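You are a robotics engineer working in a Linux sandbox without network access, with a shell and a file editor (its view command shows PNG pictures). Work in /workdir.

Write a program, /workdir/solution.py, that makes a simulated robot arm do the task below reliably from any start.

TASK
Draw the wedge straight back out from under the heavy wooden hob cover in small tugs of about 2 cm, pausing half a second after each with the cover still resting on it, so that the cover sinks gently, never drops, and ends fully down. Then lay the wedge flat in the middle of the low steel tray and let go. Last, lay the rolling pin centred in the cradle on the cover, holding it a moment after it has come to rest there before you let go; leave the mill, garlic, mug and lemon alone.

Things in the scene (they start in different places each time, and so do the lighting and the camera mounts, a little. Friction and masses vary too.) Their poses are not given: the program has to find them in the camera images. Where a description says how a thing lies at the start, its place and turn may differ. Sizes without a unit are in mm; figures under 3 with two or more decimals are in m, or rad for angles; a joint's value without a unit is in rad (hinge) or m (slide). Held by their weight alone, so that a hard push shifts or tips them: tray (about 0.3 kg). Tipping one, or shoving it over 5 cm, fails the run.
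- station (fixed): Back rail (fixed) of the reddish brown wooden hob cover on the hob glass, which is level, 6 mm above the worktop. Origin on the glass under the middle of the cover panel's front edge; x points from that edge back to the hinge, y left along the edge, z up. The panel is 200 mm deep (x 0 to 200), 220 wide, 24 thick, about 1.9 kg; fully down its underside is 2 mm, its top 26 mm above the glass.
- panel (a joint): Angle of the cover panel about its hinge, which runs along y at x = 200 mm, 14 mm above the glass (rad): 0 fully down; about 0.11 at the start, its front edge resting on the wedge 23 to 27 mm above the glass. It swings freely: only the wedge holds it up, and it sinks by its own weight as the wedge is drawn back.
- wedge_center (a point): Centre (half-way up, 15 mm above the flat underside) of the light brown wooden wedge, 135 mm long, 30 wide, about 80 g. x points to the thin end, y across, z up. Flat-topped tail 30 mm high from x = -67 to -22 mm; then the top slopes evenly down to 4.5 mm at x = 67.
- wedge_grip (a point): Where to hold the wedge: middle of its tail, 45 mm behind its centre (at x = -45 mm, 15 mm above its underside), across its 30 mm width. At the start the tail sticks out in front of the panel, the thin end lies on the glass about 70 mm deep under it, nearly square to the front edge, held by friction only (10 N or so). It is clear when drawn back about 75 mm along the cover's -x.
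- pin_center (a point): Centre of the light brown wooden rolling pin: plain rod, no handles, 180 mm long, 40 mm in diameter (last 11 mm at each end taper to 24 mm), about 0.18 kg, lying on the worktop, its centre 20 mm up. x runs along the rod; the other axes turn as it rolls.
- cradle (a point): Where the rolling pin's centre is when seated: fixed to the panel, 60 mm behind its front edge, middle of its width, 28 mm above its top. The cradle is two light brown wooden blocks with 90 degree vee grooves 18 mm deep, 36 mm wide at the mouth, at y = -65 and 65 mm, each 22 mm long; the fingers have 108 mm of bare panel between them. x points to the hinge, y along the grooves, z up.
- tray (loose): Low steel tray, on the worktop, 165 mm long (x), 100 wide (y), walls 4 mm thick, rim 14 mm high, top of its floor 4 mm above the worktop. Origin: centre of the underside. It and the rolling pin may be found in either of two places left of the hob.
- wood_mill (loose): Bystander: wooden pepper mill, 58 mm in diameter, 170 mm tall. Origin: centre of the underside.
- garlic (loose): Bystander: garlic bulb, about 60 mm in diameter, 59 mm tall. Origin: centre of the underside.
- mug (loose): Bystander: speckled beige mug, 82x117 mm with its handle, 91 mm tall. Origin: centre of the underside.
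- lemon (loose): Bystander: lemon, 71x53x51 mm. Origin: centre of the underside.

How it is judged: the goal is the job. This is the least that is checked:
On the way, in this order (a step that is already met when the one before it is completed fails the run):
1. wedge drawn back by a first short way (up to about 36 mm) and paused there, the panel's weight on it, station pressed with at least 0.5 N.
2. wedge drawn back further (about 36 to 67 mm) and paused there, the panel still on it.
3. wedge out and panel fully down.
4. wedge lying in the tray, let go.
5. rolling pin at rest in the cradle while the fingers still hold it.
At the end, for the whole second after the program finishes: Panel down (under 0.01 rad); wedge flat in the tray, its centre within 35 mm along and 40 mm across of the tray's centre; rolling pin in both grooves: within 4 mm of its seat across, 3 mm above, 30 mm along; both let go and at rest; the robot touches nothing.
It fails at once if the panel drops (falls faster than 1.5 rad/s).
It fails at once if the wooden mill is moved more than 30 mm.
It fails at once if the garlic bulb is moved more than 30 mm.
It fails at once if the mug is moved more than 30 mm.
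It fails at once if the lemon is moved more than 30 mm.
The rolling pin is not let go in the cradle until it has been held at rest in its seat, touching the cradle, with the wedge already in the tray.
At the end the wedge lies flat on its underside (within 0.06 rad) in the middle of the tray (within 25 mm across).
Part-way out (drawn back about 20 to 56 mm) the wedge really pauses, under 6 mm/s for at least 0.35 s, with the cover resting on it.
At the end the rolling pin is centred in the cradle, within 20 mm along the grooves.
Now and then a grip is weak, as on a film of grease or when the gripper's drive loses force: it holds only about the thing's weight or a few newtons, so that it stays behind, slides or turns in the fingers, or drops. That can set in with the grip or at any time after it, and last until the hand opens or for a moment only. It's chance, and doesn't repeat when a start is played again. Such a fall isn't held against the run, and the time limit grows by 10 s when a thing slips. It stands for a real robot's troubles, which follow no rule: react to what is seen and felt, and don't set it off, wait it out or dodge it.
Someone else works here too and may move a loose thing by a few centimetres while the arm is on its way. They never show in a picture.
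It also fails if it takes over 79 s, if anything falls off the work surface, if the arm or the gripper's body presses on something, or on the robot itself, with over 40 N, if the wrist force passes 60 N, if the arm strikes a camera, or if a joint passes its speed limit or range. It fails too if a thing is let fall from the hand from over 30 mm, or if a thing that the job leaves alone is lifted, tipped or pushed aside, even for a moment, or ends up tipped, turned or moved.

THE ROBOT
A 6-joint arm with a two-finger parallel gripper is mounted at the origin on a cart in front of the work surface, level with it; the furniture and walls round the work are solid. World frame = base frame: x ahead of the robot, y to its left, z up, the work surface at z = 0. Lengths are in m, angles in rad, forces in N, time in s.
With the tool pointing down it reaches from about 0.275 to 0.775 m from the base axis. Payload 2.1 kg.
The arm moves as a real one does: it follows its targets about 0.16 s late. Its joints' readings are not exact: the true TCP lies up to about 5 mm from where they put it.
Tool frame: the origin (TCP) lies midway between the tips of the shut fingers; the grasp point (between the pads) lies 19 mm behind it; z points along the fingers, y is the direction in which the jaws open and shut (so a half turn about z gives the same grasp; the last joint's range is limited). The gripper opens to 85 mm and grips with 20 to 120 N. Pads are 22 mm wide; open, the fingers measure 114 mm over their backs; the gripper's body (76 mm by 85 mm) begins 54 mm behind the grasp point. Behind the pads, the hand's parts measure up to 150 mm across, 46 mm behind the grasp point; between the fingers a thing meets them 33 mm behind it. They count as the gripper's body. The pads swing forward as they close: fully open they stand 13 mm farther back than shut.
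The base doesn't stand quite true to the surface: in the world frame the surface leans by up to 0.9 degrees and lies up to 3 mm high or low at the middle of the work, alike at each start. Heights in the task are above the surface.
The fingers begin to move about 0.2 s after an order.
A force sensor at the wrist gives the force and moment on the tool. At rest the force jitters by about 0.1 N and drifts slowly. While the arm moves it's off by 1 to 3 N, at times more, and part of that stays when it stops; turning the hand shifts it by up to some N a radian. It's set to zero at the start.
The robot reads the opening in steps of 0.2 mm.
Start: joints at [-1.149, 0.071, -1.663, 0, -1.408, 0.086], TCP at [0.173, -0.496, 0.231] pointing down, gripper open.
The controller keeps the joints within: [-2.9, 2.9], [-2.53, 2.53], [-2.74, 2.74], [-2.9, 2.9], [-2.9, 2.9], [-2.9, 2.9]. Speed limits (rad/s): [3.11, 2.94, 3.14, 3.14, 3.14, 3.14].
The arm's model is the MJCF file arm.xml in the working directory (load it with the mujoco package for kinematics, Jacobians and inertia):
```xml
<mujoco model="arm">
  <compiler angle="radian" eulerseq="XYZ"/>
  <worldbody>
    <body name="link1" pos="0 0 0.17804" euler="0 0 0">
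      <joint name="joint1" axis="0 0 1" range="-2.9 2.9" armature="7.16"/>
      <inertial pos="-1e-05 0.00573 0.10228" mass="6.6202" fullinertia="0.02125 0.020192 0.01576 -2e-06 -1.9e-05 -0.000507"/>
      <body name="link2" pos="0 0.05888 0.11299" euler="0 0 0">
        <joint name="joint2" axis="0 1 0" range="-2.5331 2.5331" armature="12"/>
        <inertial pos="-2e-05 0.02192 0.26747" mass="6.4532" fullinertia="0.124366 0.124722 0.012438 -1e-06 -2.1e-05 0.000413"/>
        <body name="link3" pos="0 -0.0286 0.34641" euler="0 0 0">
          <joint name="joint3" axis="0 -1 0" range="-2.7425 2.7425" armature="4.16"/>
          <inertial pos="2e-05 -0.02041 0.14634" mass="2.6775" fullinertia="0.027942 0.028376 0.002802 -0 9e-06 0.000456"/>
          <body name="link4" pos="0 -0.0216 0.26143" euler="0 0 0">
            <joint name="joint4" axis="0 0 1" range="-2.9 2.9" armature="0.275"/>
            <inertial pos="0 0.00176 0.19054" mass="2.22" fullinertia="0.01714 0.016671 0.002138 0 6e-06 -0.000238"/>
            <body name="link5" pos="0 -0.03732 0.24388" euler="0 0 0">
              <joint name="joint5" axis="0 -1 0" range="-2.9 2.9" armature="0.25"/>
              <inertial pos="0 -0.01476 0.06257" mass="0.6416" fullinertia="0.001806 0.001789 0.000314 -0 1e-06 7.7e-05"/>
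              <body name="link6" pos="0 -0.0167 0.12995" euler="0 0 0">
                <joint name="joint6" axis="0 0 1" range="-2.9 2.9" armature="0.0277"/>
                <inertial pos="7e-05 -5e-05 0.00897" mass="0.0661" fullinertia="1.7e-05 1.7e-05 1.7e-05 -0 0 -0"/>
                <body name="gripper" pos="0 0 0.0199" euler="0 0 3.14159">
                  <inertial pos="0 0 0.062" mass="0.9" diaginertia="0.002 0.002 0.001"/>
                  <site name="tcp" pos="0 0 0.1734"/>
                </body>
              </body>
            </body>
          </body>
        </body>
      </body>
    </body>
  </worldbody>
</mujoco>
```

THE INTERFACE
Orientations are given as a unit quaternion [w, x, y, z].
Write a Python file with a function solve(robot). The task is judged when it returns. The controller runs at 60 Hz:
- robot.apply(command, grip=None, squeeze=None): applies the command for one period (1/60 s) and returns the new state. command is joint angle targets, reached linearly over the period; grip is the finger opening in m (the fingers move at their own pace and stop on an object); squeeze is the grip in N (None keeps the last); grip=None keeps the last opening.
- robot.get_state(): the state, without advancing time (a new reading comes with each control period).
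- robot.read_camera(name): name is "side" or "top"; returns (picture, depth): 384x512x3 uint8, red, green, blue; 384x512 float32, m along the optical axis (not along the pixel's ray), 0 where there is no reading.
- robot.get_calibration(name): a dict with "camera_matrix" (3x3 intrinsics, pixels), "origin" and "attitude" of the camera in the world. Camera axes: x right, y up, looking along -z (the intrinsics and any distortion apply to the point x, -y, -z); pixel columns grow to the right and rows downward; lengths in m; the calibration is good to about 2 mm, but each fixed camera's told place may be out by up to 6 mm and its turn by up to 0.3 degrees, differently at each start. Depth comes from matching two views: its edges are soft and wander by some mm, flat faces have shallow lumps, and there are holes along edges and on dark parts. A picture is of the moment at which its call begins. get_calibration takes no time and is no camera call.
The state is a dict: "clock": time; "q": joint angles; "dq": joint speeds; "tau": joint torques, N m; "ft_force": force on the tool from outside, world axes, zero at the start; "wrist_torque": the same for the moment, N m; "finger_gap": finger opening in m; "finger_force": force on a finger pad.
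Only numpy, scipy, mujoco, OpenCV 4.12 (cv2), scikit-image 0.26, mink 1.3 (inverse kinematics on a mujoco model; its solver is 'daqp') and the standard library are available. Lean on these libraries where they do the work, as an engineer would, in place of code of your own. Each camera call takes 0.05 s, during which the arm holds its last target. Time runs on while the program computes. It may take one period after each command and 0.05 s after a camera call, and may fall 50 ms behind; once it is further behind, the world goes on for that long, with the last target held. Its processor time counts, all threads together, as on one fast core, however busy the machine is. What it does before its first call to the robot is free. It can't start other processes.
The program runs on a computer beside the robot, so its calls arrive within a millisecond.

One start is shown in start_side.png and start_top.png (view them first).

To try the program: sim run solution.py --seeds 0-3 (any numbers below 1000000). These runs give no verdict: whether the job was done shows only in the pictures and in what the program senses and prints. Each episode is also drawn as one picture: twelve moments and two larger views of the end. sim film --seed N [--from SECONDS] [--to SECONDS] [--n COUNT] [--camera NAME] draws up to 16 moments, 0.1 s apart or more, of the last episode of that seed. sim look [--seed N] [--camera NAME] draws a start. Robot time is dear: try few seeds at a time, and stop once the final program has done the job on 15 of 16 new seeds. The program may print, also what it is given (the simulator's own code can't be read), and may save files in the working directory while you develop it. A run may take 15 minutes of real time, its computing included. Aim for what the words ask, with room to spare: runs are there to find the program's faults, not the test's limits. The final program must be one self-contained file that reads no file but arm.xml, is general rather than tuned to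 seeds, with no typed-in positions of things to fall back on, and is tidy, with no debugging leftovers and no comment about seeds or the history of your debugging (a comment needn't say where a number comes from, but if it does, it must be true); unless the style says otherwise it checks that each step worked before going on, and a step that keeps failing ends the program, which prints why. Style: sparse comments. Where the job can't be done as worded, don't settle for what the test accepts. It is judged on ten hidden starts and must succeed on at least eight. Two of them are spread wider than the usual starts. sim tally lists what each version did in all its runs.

View /workdir/start_side.png

View /workdir/start_top.png

```bash
cd /workdir; ls -la; sim --help; sim run --help; sim look --help; sim film --help; nproc; python -V
```

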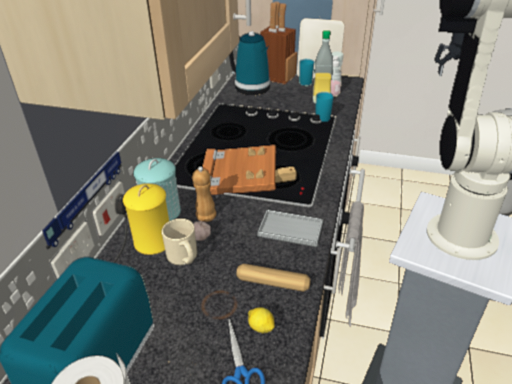

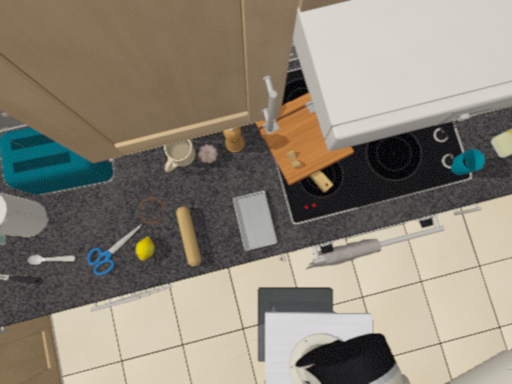

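```text
total 580
drwxr-xr-x  3 agent agent   4096 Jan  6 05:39 .
drwxr-xr-x 23 root  root    4096 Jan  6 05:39 ..
-rw-r--r--  1 agent agent   2074 Jan  1  1970 arm.xml
drwxr-xr-x  2 agent agent   4096 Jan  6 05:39 pics
-rw-r--r--  1 agent agent 273132 Jan  1  1970 start_side.png
-rw-r--r--  1 agent agent 301184 Jan  1  1970 start_top.png
usage: sim [-h] {run,look,film,tally} ...

positional arguments:
  {run,look,film,tally}

options:
  -h, --help            show this help message and exit
usage: sim run [-h] [--seeds SEEDS] [--film] program

positional arguments:
  program

options:
  -h, --help     show this help message and exit
  --seeds SEEDS
  --film
usage: sim look [-h] [--seed SEED] [--camera CAMERA]

options:
  -h, --help       show this help message and exit
  --seed SEED
  --camera CAMERA
usage: sim film [-h] [--seed SEED] [--from START] [--to STOP] [--n N]
                [--camera CAMERA]

options:
  -h, --help       show this help message and exit
  --seed SEED
  --from START
  --to STOP
  --n N
  --camera CAMERA
4
Python 3.13.15
```

```bash
cd /workdir; mkdir -p data; cat > cap.py <<'E'
import numpy as np, pickle, time, os
def solve(robot):
    d={}
    for n in ("side","top"):
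        d[n]=[robot.read_camera(n) for _ in range(3)]
        d[n+"_cal"]=robot.get_calibration(n)
    d["state"]=robot.get_state()
    k=int(abs(d["top_cal"]["origin"][0])*1e7)%100000
    print(k,d["side_cal"],d["top_cal"],d["state"])
    pickle.dump(d,open(f"data/cap_{k}.pkl","wb"))
E
time sim run cap.py --seeds 0-7; ls data pics
```

```text
seed 0: ran (1.6 s)
  peaks (forces smoothed over 0.04 s; joint_speed as a share of its limit): {'wrist_N': 0.03, 'joint_speed': 0.0}
  printed:
    89716 {'camera_matrix': array([[469.25071079,   0.        , 258.65223021],
           [  0.        , 469.25071079, 190.77289984],
           [  0.        ,   0.        ,   1.        ]]), 'origin': array([-0.00212779,  1.09456278,  0.87600793]), 'attitude': array([-0.22951703, -0.1141027 ,  0.43018492,  0.86558849])} {'camera_matrix': array([[455.51260803,   0.        , 253.95396214],
           [  0.        , 455.51260803, 183.44787521],
           [  0.        ,   0.        ,   1.        ]]), 'origin': array([0.34897164, 0.20191766, 1.37420228]), 'attitude': array([ 0.70609176,  0.05244729, -0.05260032, -0.70421368])} {'clock': 0.3, 'q': array([-1.14949563e+00,  7.09469571e-02, -1.66374819e+00,  5.61305276e-05,
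           -1.40771191e+00,  8.65013625e-02]), 'dq': array([ 0.00065775,  0.00230103, -0.00165771,  0.00219548, -0.00032154,
           -0.00111412]), 'tau': array([ 2.72994787e-01, -2.39106759e+01,  2.13938979e+01, -7.53063345e-01,
            1.05599202e-02, -4.44558632e-03]), 'ft_force': array([-0.05072399,  0.02322654, -0.06881697]), 'wrist_torque': array([-0.00138828,  0.00029992,  0.00358537]), 'finger_force': 0.0, 'finger_gap': 0.08543200000000001}
seed 1: ran (1.6 s)
  peaks (forces smoothed over 0.04 s; joint_speed as a share of its limit): {'wrist_N': 0.03, 'joint_speed': 0.0}
  printed:
    86797 {'camera_matrix': array([[469.25071079,   0.        , 258.65223021],
           [  0.        , 469.25071079, 190.77289984],
           [  0.        ,   0.        ,   1.        ]]), 'origin': array([0.01580418, 1.09950921, 0.89895112]), 'attitude': array([-0.22399808, -0.10536331,  0.42402912,  0.87116172])} {'camera_matrix': array([[455.51260803,   0.        , 253.95396214],
           [  0.        , 455.51260803, 183.44787521],
           [  0.        ,   0.        ,   1.        ]]), 'origin': array([0.34867979, 0.19123586, 1.36970151]), 'attitude': array([-0.6990323 , -0.04255451,  0.04518522,  0.71239122])} {'clock': 0.3, 'q': array([-1.14951132e+00,  7.09321573e-02, -1.66372756e+00,  9.19731065e-05,
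           -1.40769896e+00,  8.65086116e-02]), 'dq': array([ 1.14040921e-03, -3.47089101e-04, -1.65267034e-03, -5.99268878e-05,
           -7.97228533e-04, -2.79718527e-04]), 'tau': array([ 2.74424875e-01, -2.39050451e+01,  2.13898156e+01, -7.44163009e-01,
            1.42233726e-02, -5.07308323e-03]), 'ft_force': array([-0.04920314, -0.0464443 , -0.0309455 ]), 'wrist_torque': array([-0.00153459, -0.00460892, -0.00540899]), 'finger_force': 0.0, 'finger_gap': 0.08543200000000001}
seed 2: ran (1.6 s)
  peaks (forces smoothed over 0.04 s; joint_speed as a share of its limit): {'wrist_N': 0.03, 'joint_speed': 0.0}
  printed:
    53906 {'camera_matrix': array([[469.25071079,   0.        , 258.65223021],
           [  0.        , 469.25071079, 190.77289984],
           [  0.        ,   0.        ,   1.        ]]), 'origin': array([0.02080814, 1.09446626, 0.8939519 ]), 'attitude': array([-0.23165651, -0.11819461,  0.42215087,  0.86842037])} {'camera_matrix': array([[455.51260803,   0.        , 253.95396214],
           [  0.        , 455.51260803, 183.44787521],
           [  0.        ,   0.        ,   1.        ]]), 'origin': array([0.33539066, 0.18365459, 1.39876042]), 'attitude': array([-0.69465131, -0.05332822,  0.04861938,  0.7157177 ])} {'clock': 0.3, 'q': array([-1.14950918e+00,  7.09577263e-02, -1.66375140e+00,  5.65672949e-05,
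           -1.40772012e+00,  8.65084857e-02]), 'dq': array([-0.00012692, -0.00015948, -0.0029979 , -0.00073171,  0.00084596,
           -0.00213172]), 'tau': array([ 2.75299896e-01, -2.39124882e+01,  2.13943809e+01, -7.45146344e-01,
            1.08939446e-02, -7.47620853e-03]), 'ft_force': array([ 0.05019533, -0.07221704, -0.03139503]), 'wrist_torque': array([-0.00431366,  0.00367114,  0.00011395]), 'finger_force': 0.0, 'finger_gap': 0.08543200000000001}
seed 3: ran (1.6 s)
  peaks (forces smoothed over 0.04 s; joint_speed as a share of its limit): {'wrist_N': 0.03, 'joint_speed': 0.0}
  printed:
    5621 {'camera_matrix': array([[469.25071079,   0.        , 258.65223021],
           [  0.        , 469.25071079, 190.77289984],
           [  0.        ,   0.        ,   1.        ]]), 'origin': array([-0.0022867 ,  1.09201566,  0.89099325]), 'attitude': array([-0.25967217, -0.10721236,  0.42378182,  0.86109514])} {'camera_matrix': array([[455.51260803,   0.        , 253.95396214],
           [  0.        , 455.51260803, 183.44787521],
           [  0.        ,   0.        ,   1.        ]]), 'origin': array([0.35056218, 0.18323865, 1.39344598]), 'attitude': array([-0.70102654, -0.04827616,  0.04454369,  0.71010356])} {'clock': 0.3, 'q': array([-1.14949777e+00,  7.09349383e-02, -1.66374773e+00,  7.10581474e-05,
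           -1.40771624e+00,  8.65198056e-02]), 'dq': array([-0.00129581, -0.00052754, -0.00059892, -0.00081733,  0.00034448,
           -0.00063597]), 'tau': array([ 2.83693441e-01, -2.39089913e+01,  2.13958013e+01, -7.41974804e-01,
            1.44222197e-02, -8.58778240e-03]), 'ft_force': array([-0.0264287 ,  0.02618197, -0.06270258]), 'wrist_torque': array([ 0.00196003,  0.00635813, -0.00195216]), 'finger_force': 0.0, 'finger_gap': 0.08543200000000001}
seed 4: ran (1.6 s)
  peaks (forces smoothed over 0.04 s; joint_speed as a share of its limit): {'wrist_N': 0.03, 'joint_speed': 0.0}
  printed:
    8180 {'camera_matrix': array([[469.25071079,   0.        , 258.65223021],
           [  0.        , 469.25071079, 190.77289984],
           [  0.        ,   0.        ,   1.        ]]), 'origin': array([0.0048311 , 1.10077834, 0.89968206]), 'attitude': array([-0.2499642 , -0.10637744,  0.43165868,  0.86015843])} {'camera_matrix': array([[455.51260803,   0.        , 253.95396214],
           [  0.        , 455.51260803, 183.44787521],
           [  0.        ,   0.        ,   1.        ]]), 'origin': array([0.35081803, 0.18944928, 1.36626295]), 'attitude': array([-0.69359472, -0.05146462,  0.05492229,  0.71642257])} {'clock': 0.3, 'q': array([-1.14950556e+00,  7.09438008e-02, -1.66374142e+00,  7.11882068e-05,
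           -1.40771215e+00,  8.64838642e-02]), 'dq': array([ 0.0004985 ,  0.00053444, -0.00082733, -0.00089731, -0.00052784,
           -0.0008124 ]), 'tau': array([ 2.76196962e-01, -2.39126885e+01,  2.13870133e+01, -7.54271416e-01,
            1.74817121e-02, -2.20704871e-03]), 'ft_force': array([ 0.05493693, -0.08397332, -0.03136953]), 'wrist_torque': array([-0.00577789,  0.0017614 , -0.0023414 ]), 'finger_force': 0.0, 'finger_gap': 0.08543200000000001}
seed 5: ran (1.6 s)
  peaks (forces smoothed over 0.04 s; joint_speed as a share of its limit): {'wrist_N': 0.03, 'joint_speed': 0.0}
  printed:
    56948 {'camera_matrix': array([[469.25071079,   0.        , 258.65223021],
           [  0.        , 469.25071079, 190.77289984],
           [  0.        ,   0.        ,   1.        ]]), 'origin': array([0.02654463, 1.08934304, 0.88464701]), 'attitude': array([-0.22554706, -0.11166252,  0.41841287,  0.87269163])} {'camera_matrix': array([[455.51260803,   0.        , 253.95396214],
           [  0.        , 455.51260803, 183.44787521],
           [  0.        ,   0.        ,   1.        ]]), 'origin': array([0.32569483, 0.18957469, 1.39665566]), 'attitude': array([-0.69797018, -0.05480359,  0.05547497,  0.71186847])} {'clock': 0.3, 'q': array([-1.14949676e+00,  7.09335623e-02, -1.66375016e+00,  7.22403394e-05,
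           -1.40771441e+00,  8.65014468e-02]), 'dq': array([-0.00098841, -0.00103365,  0.00121909, -0.00090017, -0.00067549,
            0.00161314]), 'tau': array([ 2.79279098e-01, -2.39170530e+01,  2.13863635e+01, -7.40288387e-01,
            1.64482003e-02, -1.35925431e-03]), 'ft_force': array([ 0.04477109, -0.01202588, -0.04167033]), 'wrist_torque': array([-0.00431256, -0.00498178, -0.00309503]), 'finger_force': 0.0, 'finger_gap': 0.08543200000000001}
seed 6: ran (1.6 s)
  peaks (forces smoothed over 0.04 s; joint_speed as a share of its limit): {'wrist_N': 0.03, 'joint_speed': 0.0}
  printed:
    34873 {'camera_matrix': array([[469.25071079,   0.        , 258.65223021],
           [  0.        , 469.25071079, 190.77289984],
           [  0.        ,   0.        ,   1.        ]]), 'origin': array([1.08669177e-03, 1.08945490e+00, 9.00171575e-01]), 'attitude': array([-0.24505209, -0.11160281,  0.4176325 ,  0.86780031])} {'camera_matrix': array([[455.51260803,   0.        , 253.95396214],
           [  0.        , 455.51260803, 183.44787521],
           [  0.        ,   0.        ,   1.        ]]), 'origin': array([0.33348733, 0.17084942, 1.39739914]), 'attitude': array([ 0.71355585,  0.05152076, -0.04801438, -0.6970497 ])} {'clock': 0.3, 'q': array([-1.14950945e+00,  7.09452677e-02, -1.66374448e+00,  5.84822540e-05,
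           -1.40772050e+00,  8.64992626e-02]), 'dq': array([ 0.00209839, -0.00010713,  0.00030415,  0.00051347,  0.00056267,
           -0.00019399]), 'tau': array([ 2.74326514e-01, -2.39160649e+01,  2.13915717e+01, -7.52315832e-01,
            1.20516014e-02, -1.32902182e-02]), 'ft_force': array([-0.13157234, -0.17652288, -0.04329596]), 'wrist_torque': array([ 0.00331583, -0.00065482, -0.00106577]), 'finger_force': 0.0, 'finger_gap': 0.08543200000000001}
seed 7: ran (1.6 s)
  peaks (forces smoothed over 0.04 s; joint_speed as a share of its limit): {'wrist_N': 0.03, 'joint_speed': 0.0}
  printed:
    99500 {'camera_matrix': array([[469.25071079,   0.        , 258.65223021],
           [  0.        , 469.25071079, 190.77289984],
           [  0.        ,   0.        ,   1.        ]]), 'origin': array([-4.15607177e-04,  1.07555829e+00,  8.70201435e-01]), 'attitude': array([-0.25274983, -0.10953865,  0.43070654,  0.85942462])} {'camera_matrix': array([[455.51260803,   0.        , 253.95396214],
           [  0.        , 455.51260803, 183.44787521],
           [  0.        ,   0.        ,   1.        ]]), 'origin': array([0.34995005, 0.2001679 , 1.36642054]), 'attitude': array([-0.70066694, -0.03790698,  0.05526794,  0.71033397])} {'clock': 0.3, 'q': array([-1.14950113e+00,  7.09330463e-02, -1.66375318e+00,  7.74330699e-05,
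           -1.40770747e+00,  8.64824795e-02]), 'dq': array([ 0.00096848,  0.00021504, -0.00081431,  0.00034303, -0.00130282,
            0.00235034]), 'tau': array([ 2.65527952e-01, -2.39154043e+01,  2.13958433e+01, -7.48427950e-01,
            1.25674243e-02,  2.16006471e-03]), 'ft_force': array([-0.03282976, -0.05862589, -0.0005109 ]), 'wrist_torque': array([0.00651669, 0.00304089, 0.0030252 ]), 'finger_force': 0.0, 'finger_gap': 0.08543200000000001}
8 run
data:
cap_34873.pkl
cap_53906.pkl
cap_5621.pkl
cap_56948.pkl
cap_8180.pkl
cap_86797.pkl
cap_89716.pkl
cap_99500.pkl

pics:

real	0m17.384s
user	0m0.021s
sys	0m0.004s
```

```bash
cd /workdir; i=0; for k in 89716 86797 53906 5621 8180 56948 34873 99500; do mv data/cap_$k.pkl data/s$i.pkl; i=$((i+1)); done
cat > util.py <<'E'
import numpy as np, pickle, cv2
from scipy.spatial.transform import Rotation as Rot
def load(i): return pickle.load(open(f"data/s{i}.pkl","rb"))
def cloud(dep,cal):
    K=cal["camera_matrix"];R=Rot.from_quat(cal["attitude"],scalar_first=True).as_matrix()@np.diag([1,-1,-1])
    v,u=np.mgrid[:384,:512]
    p=np.stack([(u-K[0,2])/K[0,0],(v-K[1,2])/K[1,1],np.ones_like(u)],-1)*dep[...,None]
    return p@R.T+cal["origin"]
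E
cat > v.py <<'E'
from util import *
for n,(a,b,c,e) in (("top",(70,290,130,400)),("side",(110,330,130,400))):
    ims=[cv2.resize(load(i)[n][0][0][a:b,c:e,::-1],None,fx=1.8,fy=1.8,interpolation=cv2.INTER_CUBIC) for i in range(8)]
    cv2.imwrite(f"pics/all_{n}.png",np.vstack([np.hstack(ims[:4]),np.hstack(ims[4:])]))
d=load(0);o=[]
for n in("top","side"):
    P=cloud(d[n][0][1],d[n+"_cal"])
    r=[]
    for lo,hi in((-.02,.08),(0,1)):
        z=cv2.applyColorMap(np.uint8(np.clip((P[...,2]-lo)/(hi-lo),0,1)*255),cv2.COLORMAP_TURBO);z[d[n][0][1]==0]=0
        r.append(cv2.resize(z,None,fx=1.8,fy=1.8,interpolation=0))
    o.append(np.hstack(r))
    m=(d[n][0][1]>0)&(d[n][1][1]>0)
    print(np.median(abs(d[n][0][1]-d[n][1][1])[m]), np.std(d[n][0][0].astype(float)-d[n][1][0]))
cv2.imwrite("pics/z.png",np.vstack(o))
E
python v.py
```

View /workdir/pics/all_top.png

View /workdir/pics/all_side.png

View /workdir/pics/z.png

```text
0.0023956299 2.911350252253812
0.0029363036 0.9952371346334593
```

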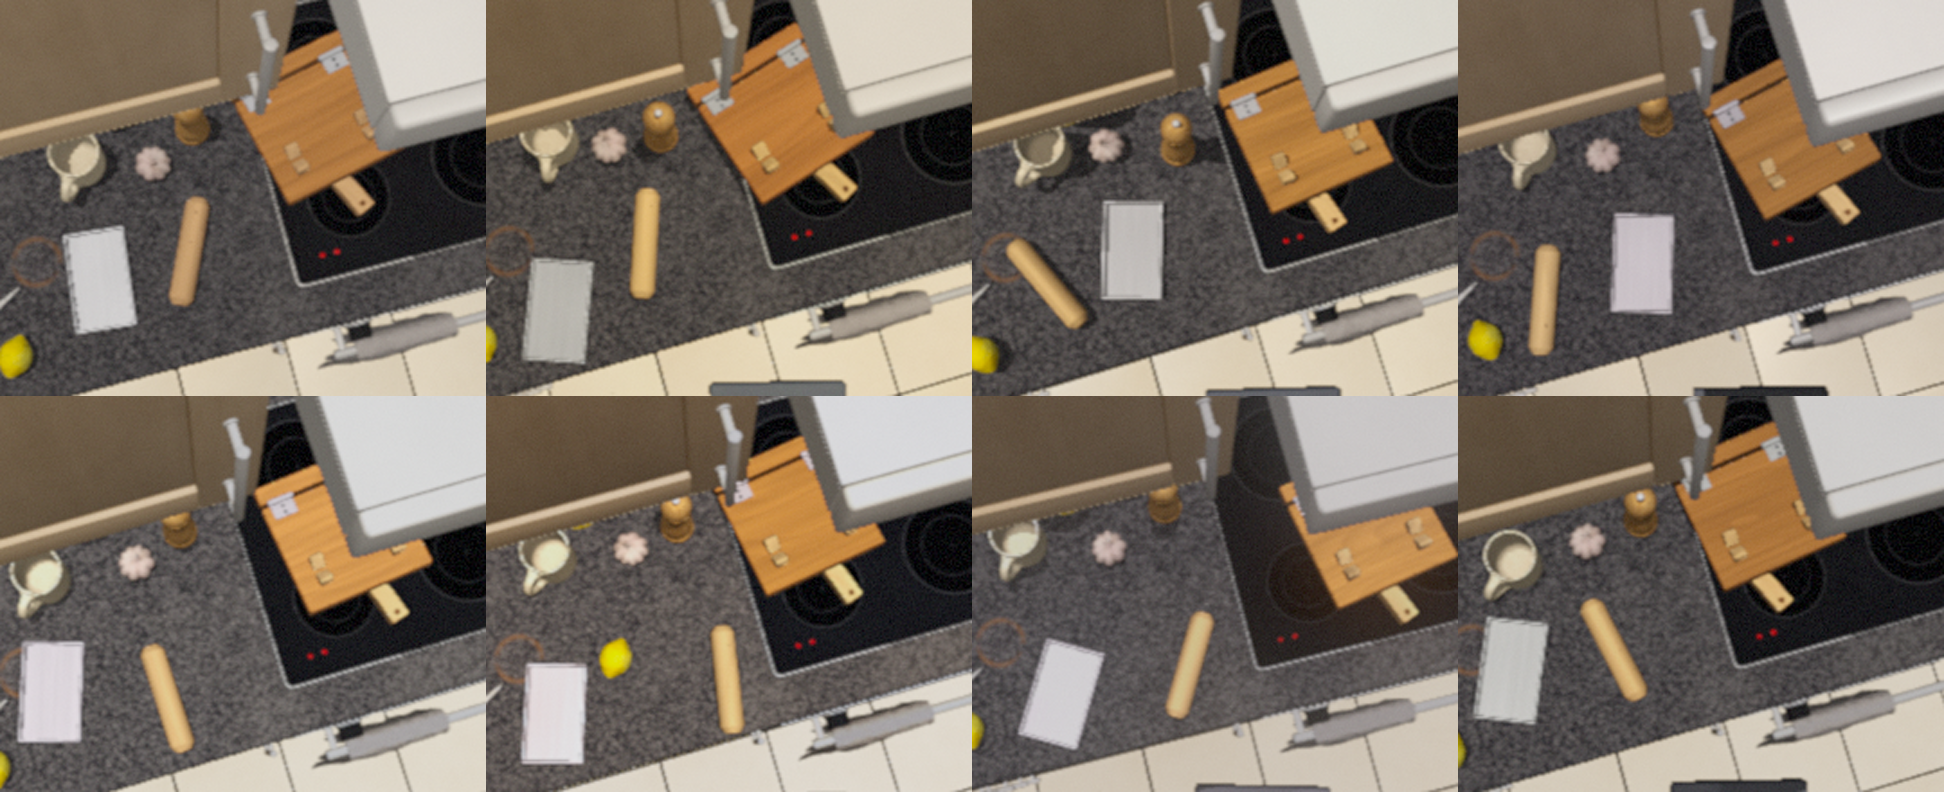

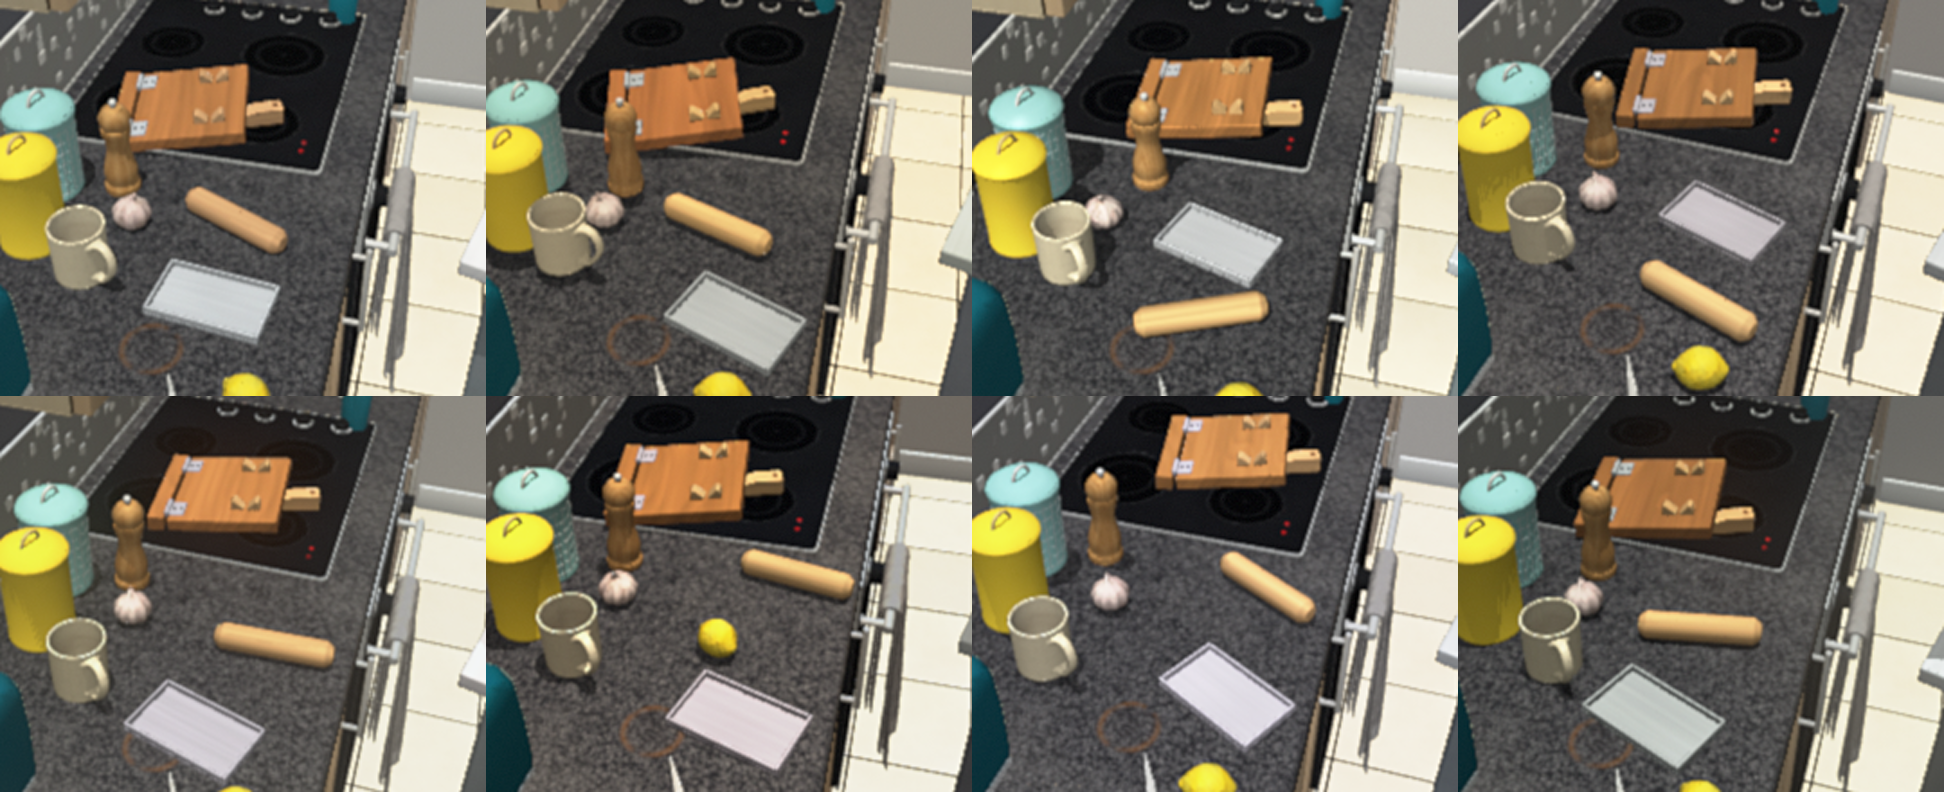

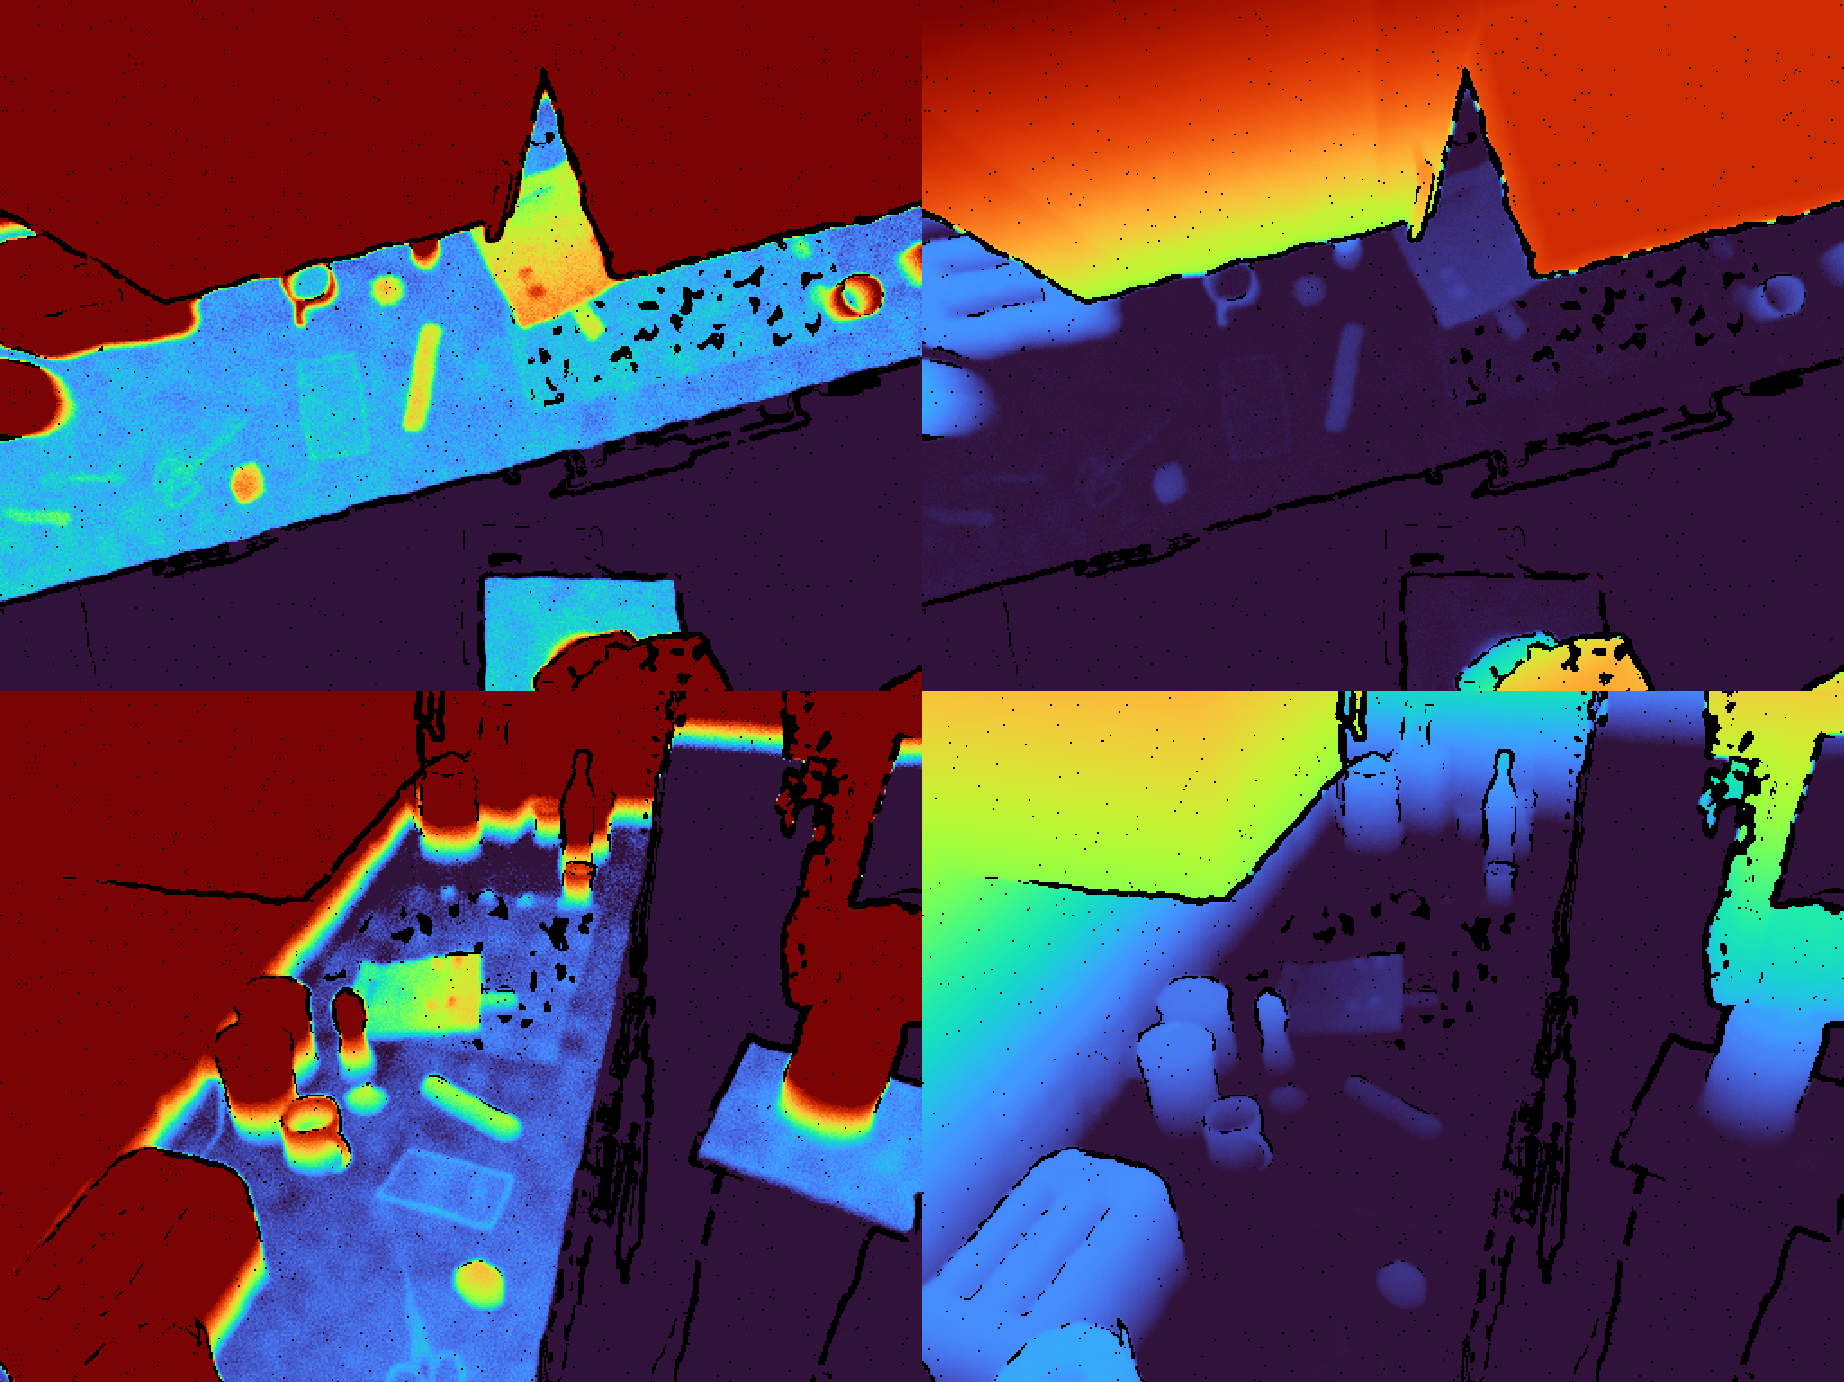

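```bash
cd /workdir; python -c "import matplotlib; print(matplotlib.__version__)"; cat > v.py <<'E'
from util import *
d=load(0)
Ps=[];Cs=[]
for n in("top","side"):
    dep=d[n][0][1];P=cloud(dep,d[n+"_cal"]);Ps.append(P[dep>0]);Cs.append(d[n][0][0][dep>0])
P=np.vstack(Ps);C=np.vstack(Cs)
def draw(a,b,col,ar,br,s=700):
    im=np.full((int((br[1]-br[0])*s),int((ar[1]-ar[0])*s),3),255,np.uint8)
    for x,y,c in zip(a,b,col):
        cv2.circle(im,(int((x-ar[0])*s),int((br[1]-y)*s)),1,tuple(map(int,c)),-1)
    for t in np.arange(-1,1.5,.1):
        x=int((t-ar[0])*s);y=int((br[1]-t)*s)
        cv2.line(im,(x,0),(x,2000),(128,128,128));cv2.line(im,(0,y),(2000,y),(128,128,128))
        cv2.putText(im,f"{t:.1f}",(x,12),0,.4,(0,0,255));cv2.putText(im,f"{t:.1f}",(0,y),0,.4,(0,0,255))
    return im
m=P[:,2]>-.03;o=np.argsort(P[m,2]);p=P[m][o]
col=cv2.applyColorMap(np.uint8(np.clip(p[:,2],0,1)*255)[:,None],cv2.COLORMAP_TURBO)[:,0]
col=np.where((p[:,2]<.3)[:,None],C[m][o][:,::-1],col)
A=draw(p[:,0],p[:,1],col,(-.1,1.1),(-.7,.8))
m=(p[:,1]>-.4)&(p[:,1]<.6)
B=draw(p[m,0]*np.cos(.23)+p[m,1]*np.sin(.23),p[m,2],col[m],(-.1,1.1),(-.2,1.3))
cv2.imwrite("pics/o.png",np.hstack([A,B]))
for i in range(8):
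  d=load(i)
  for n in("top","side"):
    dep=d[n][0][1];P=cloud(dep,d[n+"_cal"])
    m=(dep>0)&(abs(P[...,2])<.025)&(P[...,0]>.25)&(P[...,1]>.17)&(P[...,1]<.7)&(d[n][0][0].max(-1)<110)
    p=P[m]
    for _ in range(4):
        A=np.c_[p[:,0]-.45,p[:,1]-.25,np.ones(len(p))];c=np.linalg.lstsq(A,p[:,2])[0];r=p[:,2]-A@c;p=p[abs(r)<2.5*r.std()]
    print(i,n,np.round(c*1000,1),r.std())
E
python v.py
```

View /workdir/pics/o.png

```text
0 top [-14.9   2.    1.2] 0.0031565648433109672
0 side [-17.7   5.3 -10.3] 0.002206098719486153
1 top [-16.7   5.4  -0.7] 0.0031428920563488995
1 side [-14.    1.5  -0. ] 0.002244965079361069
2 top [-11.8   4.7  -1.5] 0.003165793627907048
2 side [-9.9  5.1 -3.6] 0.0021358285619421436
3 top [-16.6  -1.9  -0.7] 0.0032473391965179396
3 side [-15.2  -4.8   8. ] 0.0022045283507157835
4 top [-18.    1.7  -3.2] 0.003099048394933105
4 side [-16.2   5.7  -2.9] 0.00219764636666433
5 top [-15.1   4.   -8. ] 0.0031945395771786414
5 side [-14.3   4.1  -2. ] 0.0021332736980474655
6 top [-12.8  -1.3   3.5] 0.003253348396102261
6 side [-10.6   0.8   4.1] 0.0021732049933293244
7 top [-10.9   2.8   2.7] 0.003128802866249044
7 side [-11.6   1.8   3.3] 0.002180461742010561
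Traceback (most recent call last):
  File "<string>", line 1, in <module>
    import matplotlib; print(matplotlib.__version__)
    ^^^^^^^^^^^^^^^^^
ModuleNotFoundError: No module named 'matplotlib'
```

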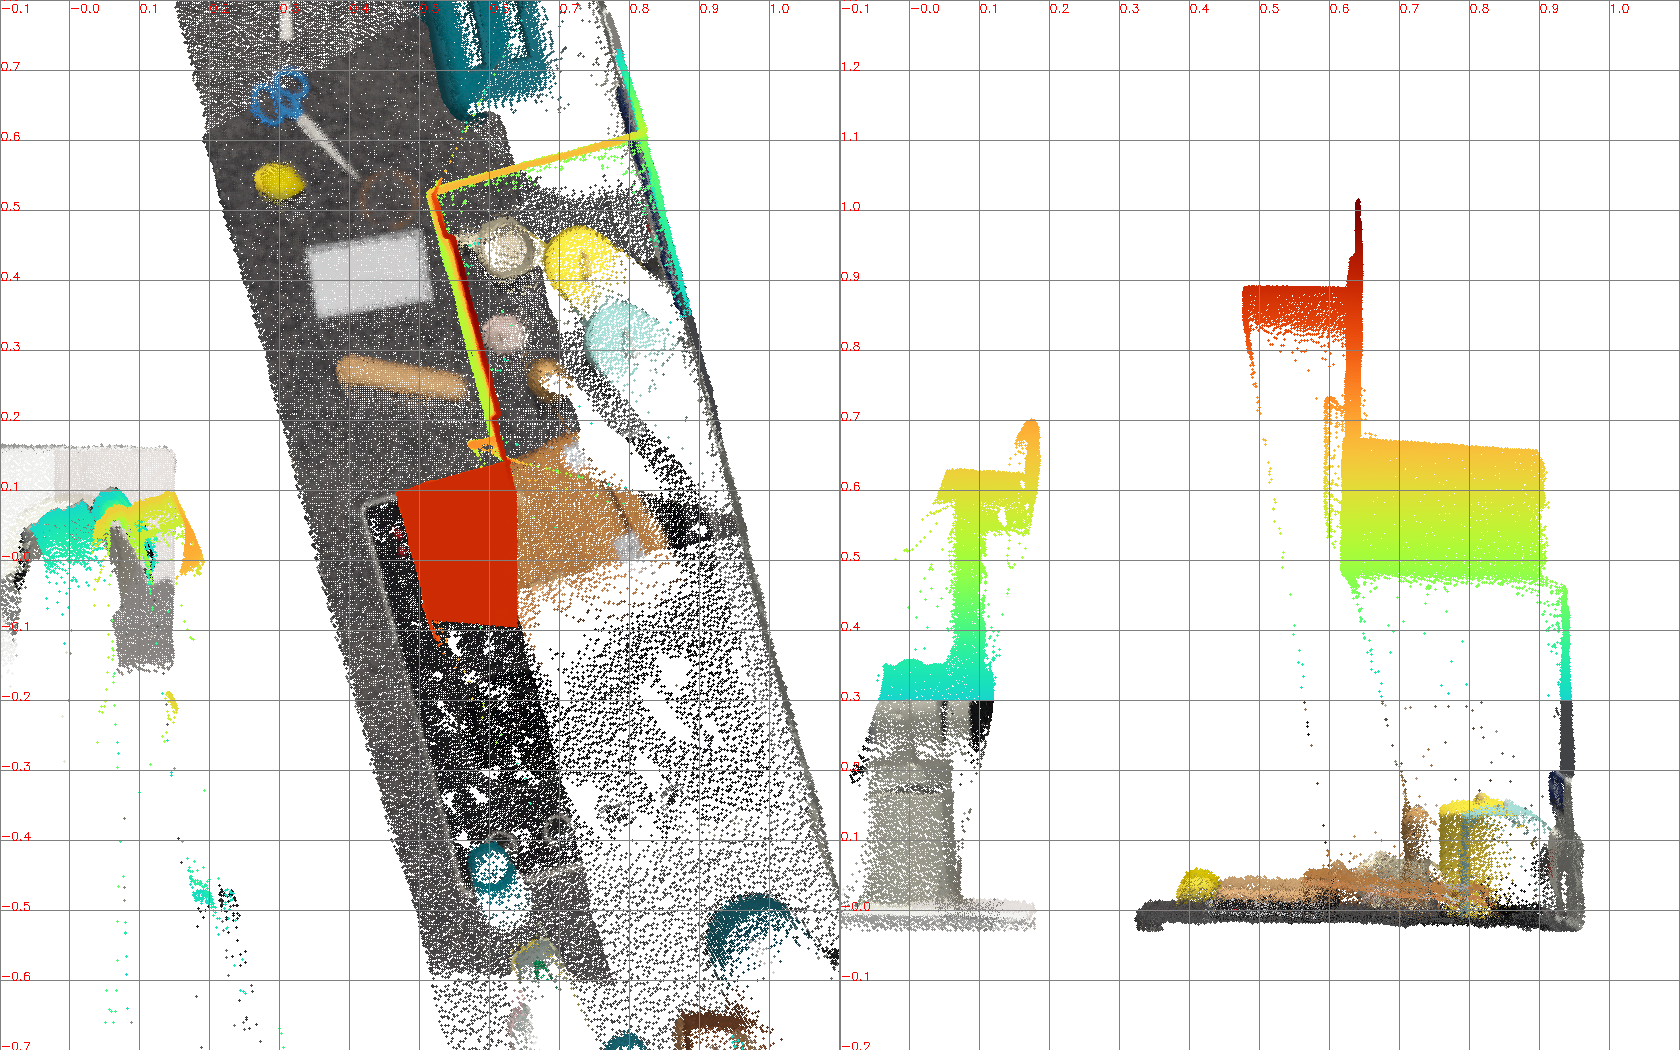

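```bash
cd /workdir; cat > v.py <<'E'
from util import *
rows=[]
for i,n,(a,b,c,e) in ((0,"side",(135,260,175,310)),(4,"side",(135,260,175,310)),(5,"top",(100,225,240,375)),(0,"top",(100,225,225,360))):
    im=load(i)[n][0][0][a:b,c:e]
    h=cv2.cvtColor(np.float32(im)/255,cv2.COLOR_RGB2HSV)
    r=[im[...,::-1],cv2.applyColorMap(np.uint8(np.clip(h[...,0]/60,0,1)*255),cv2.COLORMAP_TURBO),cv2.applyColorMap(np.uint8(h[...,1]*255),cv2.COLORMAP_TURBO),cv2.applyColorMap(np.uint8(np.clip((im[...,0].astype(int)-im[...,2])*1.5,0,255)),cv2.COLORMAP_TURBO)]
    rows.append(cv2.resize(np.hstack(r),None,fx=3.2,fy=3.2,interpolation=0))
cv2.imwrite("pics/c.png",np.vstack(rows))
for i in range(8):
  d=load(i)
  for n in("top","side"):
    im,dep=d[n][0];P=cloud(dep,d[n+"_cal"]);h=cv2.cvtColor(np.float32(im)/255,cv2.COLOR_RGB2HSV)
    w=(dep>0)&(P[...,2]>0)&(P[...,2]<.07)&(h[...,1]>.3)&(h[...,2]>.3)&(h[...,0]<48)&(P[...,0]>.25)
    w=cv2.erode(np.uint8(w),np.ones((3,3)))>0
    f=lambda m:np.round(np.percentile(h[m],[5,50,95],axis=0).T,2).tolist()
    print(i,n,"panel",f(w&(abs(P[...,1])<.15)&(P[...,0]>.66)),"pin",f(w&(P[...,1]>.15)&(P[...,1]<.6)&(P[...,0]<.55)))
E
python v.py
```

View /workdir/pics/c.png

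```text
0 top panel [[28.62, 30.0, 31.28], [0.61, 0.63, 0.66], [0.65, 0.69, 0.72]] pin [[30.7, 32.36, 33.71], [0.43, 0.44, 0.47], [0.6, 0.76, 0.8]]
0 side panel [[26.48, 27.13, 29.1], [0.48, 0.61, 0.61], [0.65, 0.76, 0.8]] pin [[29.68, 30.91, 32.67], [0.44, 0.45, 0.46], [0.6, 0.86, 0.9]]
1 top panel [[27.84, 29.54, 30.74], [0.67, 0.69, 0.72], [0.58, 0.71, 0.75]] pin [[35.28, 37.86, 38.92], [0.48, 0.5, 0.53], [0.62, 0.84, 0.89]]
1 side panel [[24.74, 25.44, 29.48], [0.57, 0.65, 0.66], [0.69, 0.76, 0.82]] pin [[33.38, 35.79, 42.11], [0.46, 0.5, 0.51], [0.54, 0.91, 0.97]]
2 top panel [[30.27, 32.03, 33.17], [0.64, 0.66, 0.69], [0.57, 0.71, 0.74]] pin [[33.79, 36.25, 37.52], [0.44, 0.47, 0.52], [0.54, 0.79, 0.87]]
2 side panel [[28.42, 29.0, 29.74], [0.61, 0.62, 0.63], [0.64, 0.75, 0.8]] pin [[33.71, 40.57, 44.55], [0.4, 0.43, 0.48], [0.7, 0.95, 0.98]]
3 top panel [[28.52, 30.0, 31.49], [0.61, 0.63, 0.66], [0.58, 0.62, 0.65]] pin [[33.0, 35.17, 36.3], [0.4, 0.42, 0.46], [0.6, 0.78, 0.85]]
3 side panel [[27.48, 28.17, 28.95], [0.59, 0.61, 0.62], [0.59, 0.69, 0.75]] pin [[33.0, 36.47, 43.12], [0.39, 0.43, 0.46], [0.53, 0.92, 0.97]]
4 top panel [[30.25, 32.52, 33.53], [0.6, 0.61, 0.64], [0.68, 0.84, 0.88]] pin [[34.57, 36.63, 40.71], [0.38, 0.42, 0.46], [0.75, 0.87, 0.89]]
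4 side panel [[26.82, 27.59, 28.71], [0.58, 0.62, 0.63], [0.44, 0.85, 0.89]] pin [[31.82, 34.08, 39.43], [0.43, 0.46, 0.48], [0.47, 0.9, 0.95]]
5 top panel [[30.66, 32.41, 33.38], [0.65, 0.67, 0.7], [0.69, 0.8, 0.82]] pin [[34.94, 38.12, 42.95], [0.38, 0.43, 0.49], [0.69, 0.88, 0.89]]
5 side panel [[26.77, 27.31, 30.25], [0.56, 0.66, 0.67], [0.7, 0.83, 0.86]] pin [[32.72, 34.0, 42.29], [0.43, 0.49, 0.5], [0.42, 0.82, 0.96]]
6 top panel [[28.47, 31.11, 32.4], [0.55, 0.58, 0.61], [0.51, 0.74, 0.79]] pin [[32.4, 37.22, 44.56], [0.33, 0.38, 0.44], [0.69, 0.82, 0.82]]
6 side panel [[27.77, 28.62, 29.55], [0.59, 0.6, 0.61], [0.46, 0.85, 0.88]] pin [[31.14, 33.6, 46.43], [0.34, 0.44, 0.46], [0.54, 0.91, 0.97]]
7 top panel [[29.16, 30.52, 31.58], [0.63, 0.66, 0.68], [0.64, 0.67, 0.7]] pin [[34.19, 36.28, 40.23], [0.41, 0.46, 0.5], [0.66, 0.81, 0.86]]
7 side panel [[27.12, 27.86, 30.34], [0.55, 0.62, 0.64], [0.63, 0.67, 0.74]] pin [[33.08, 34.67, 42.86], [0.43, 0.47, 0.49], [0.41, 0.88, 0.96]]
```

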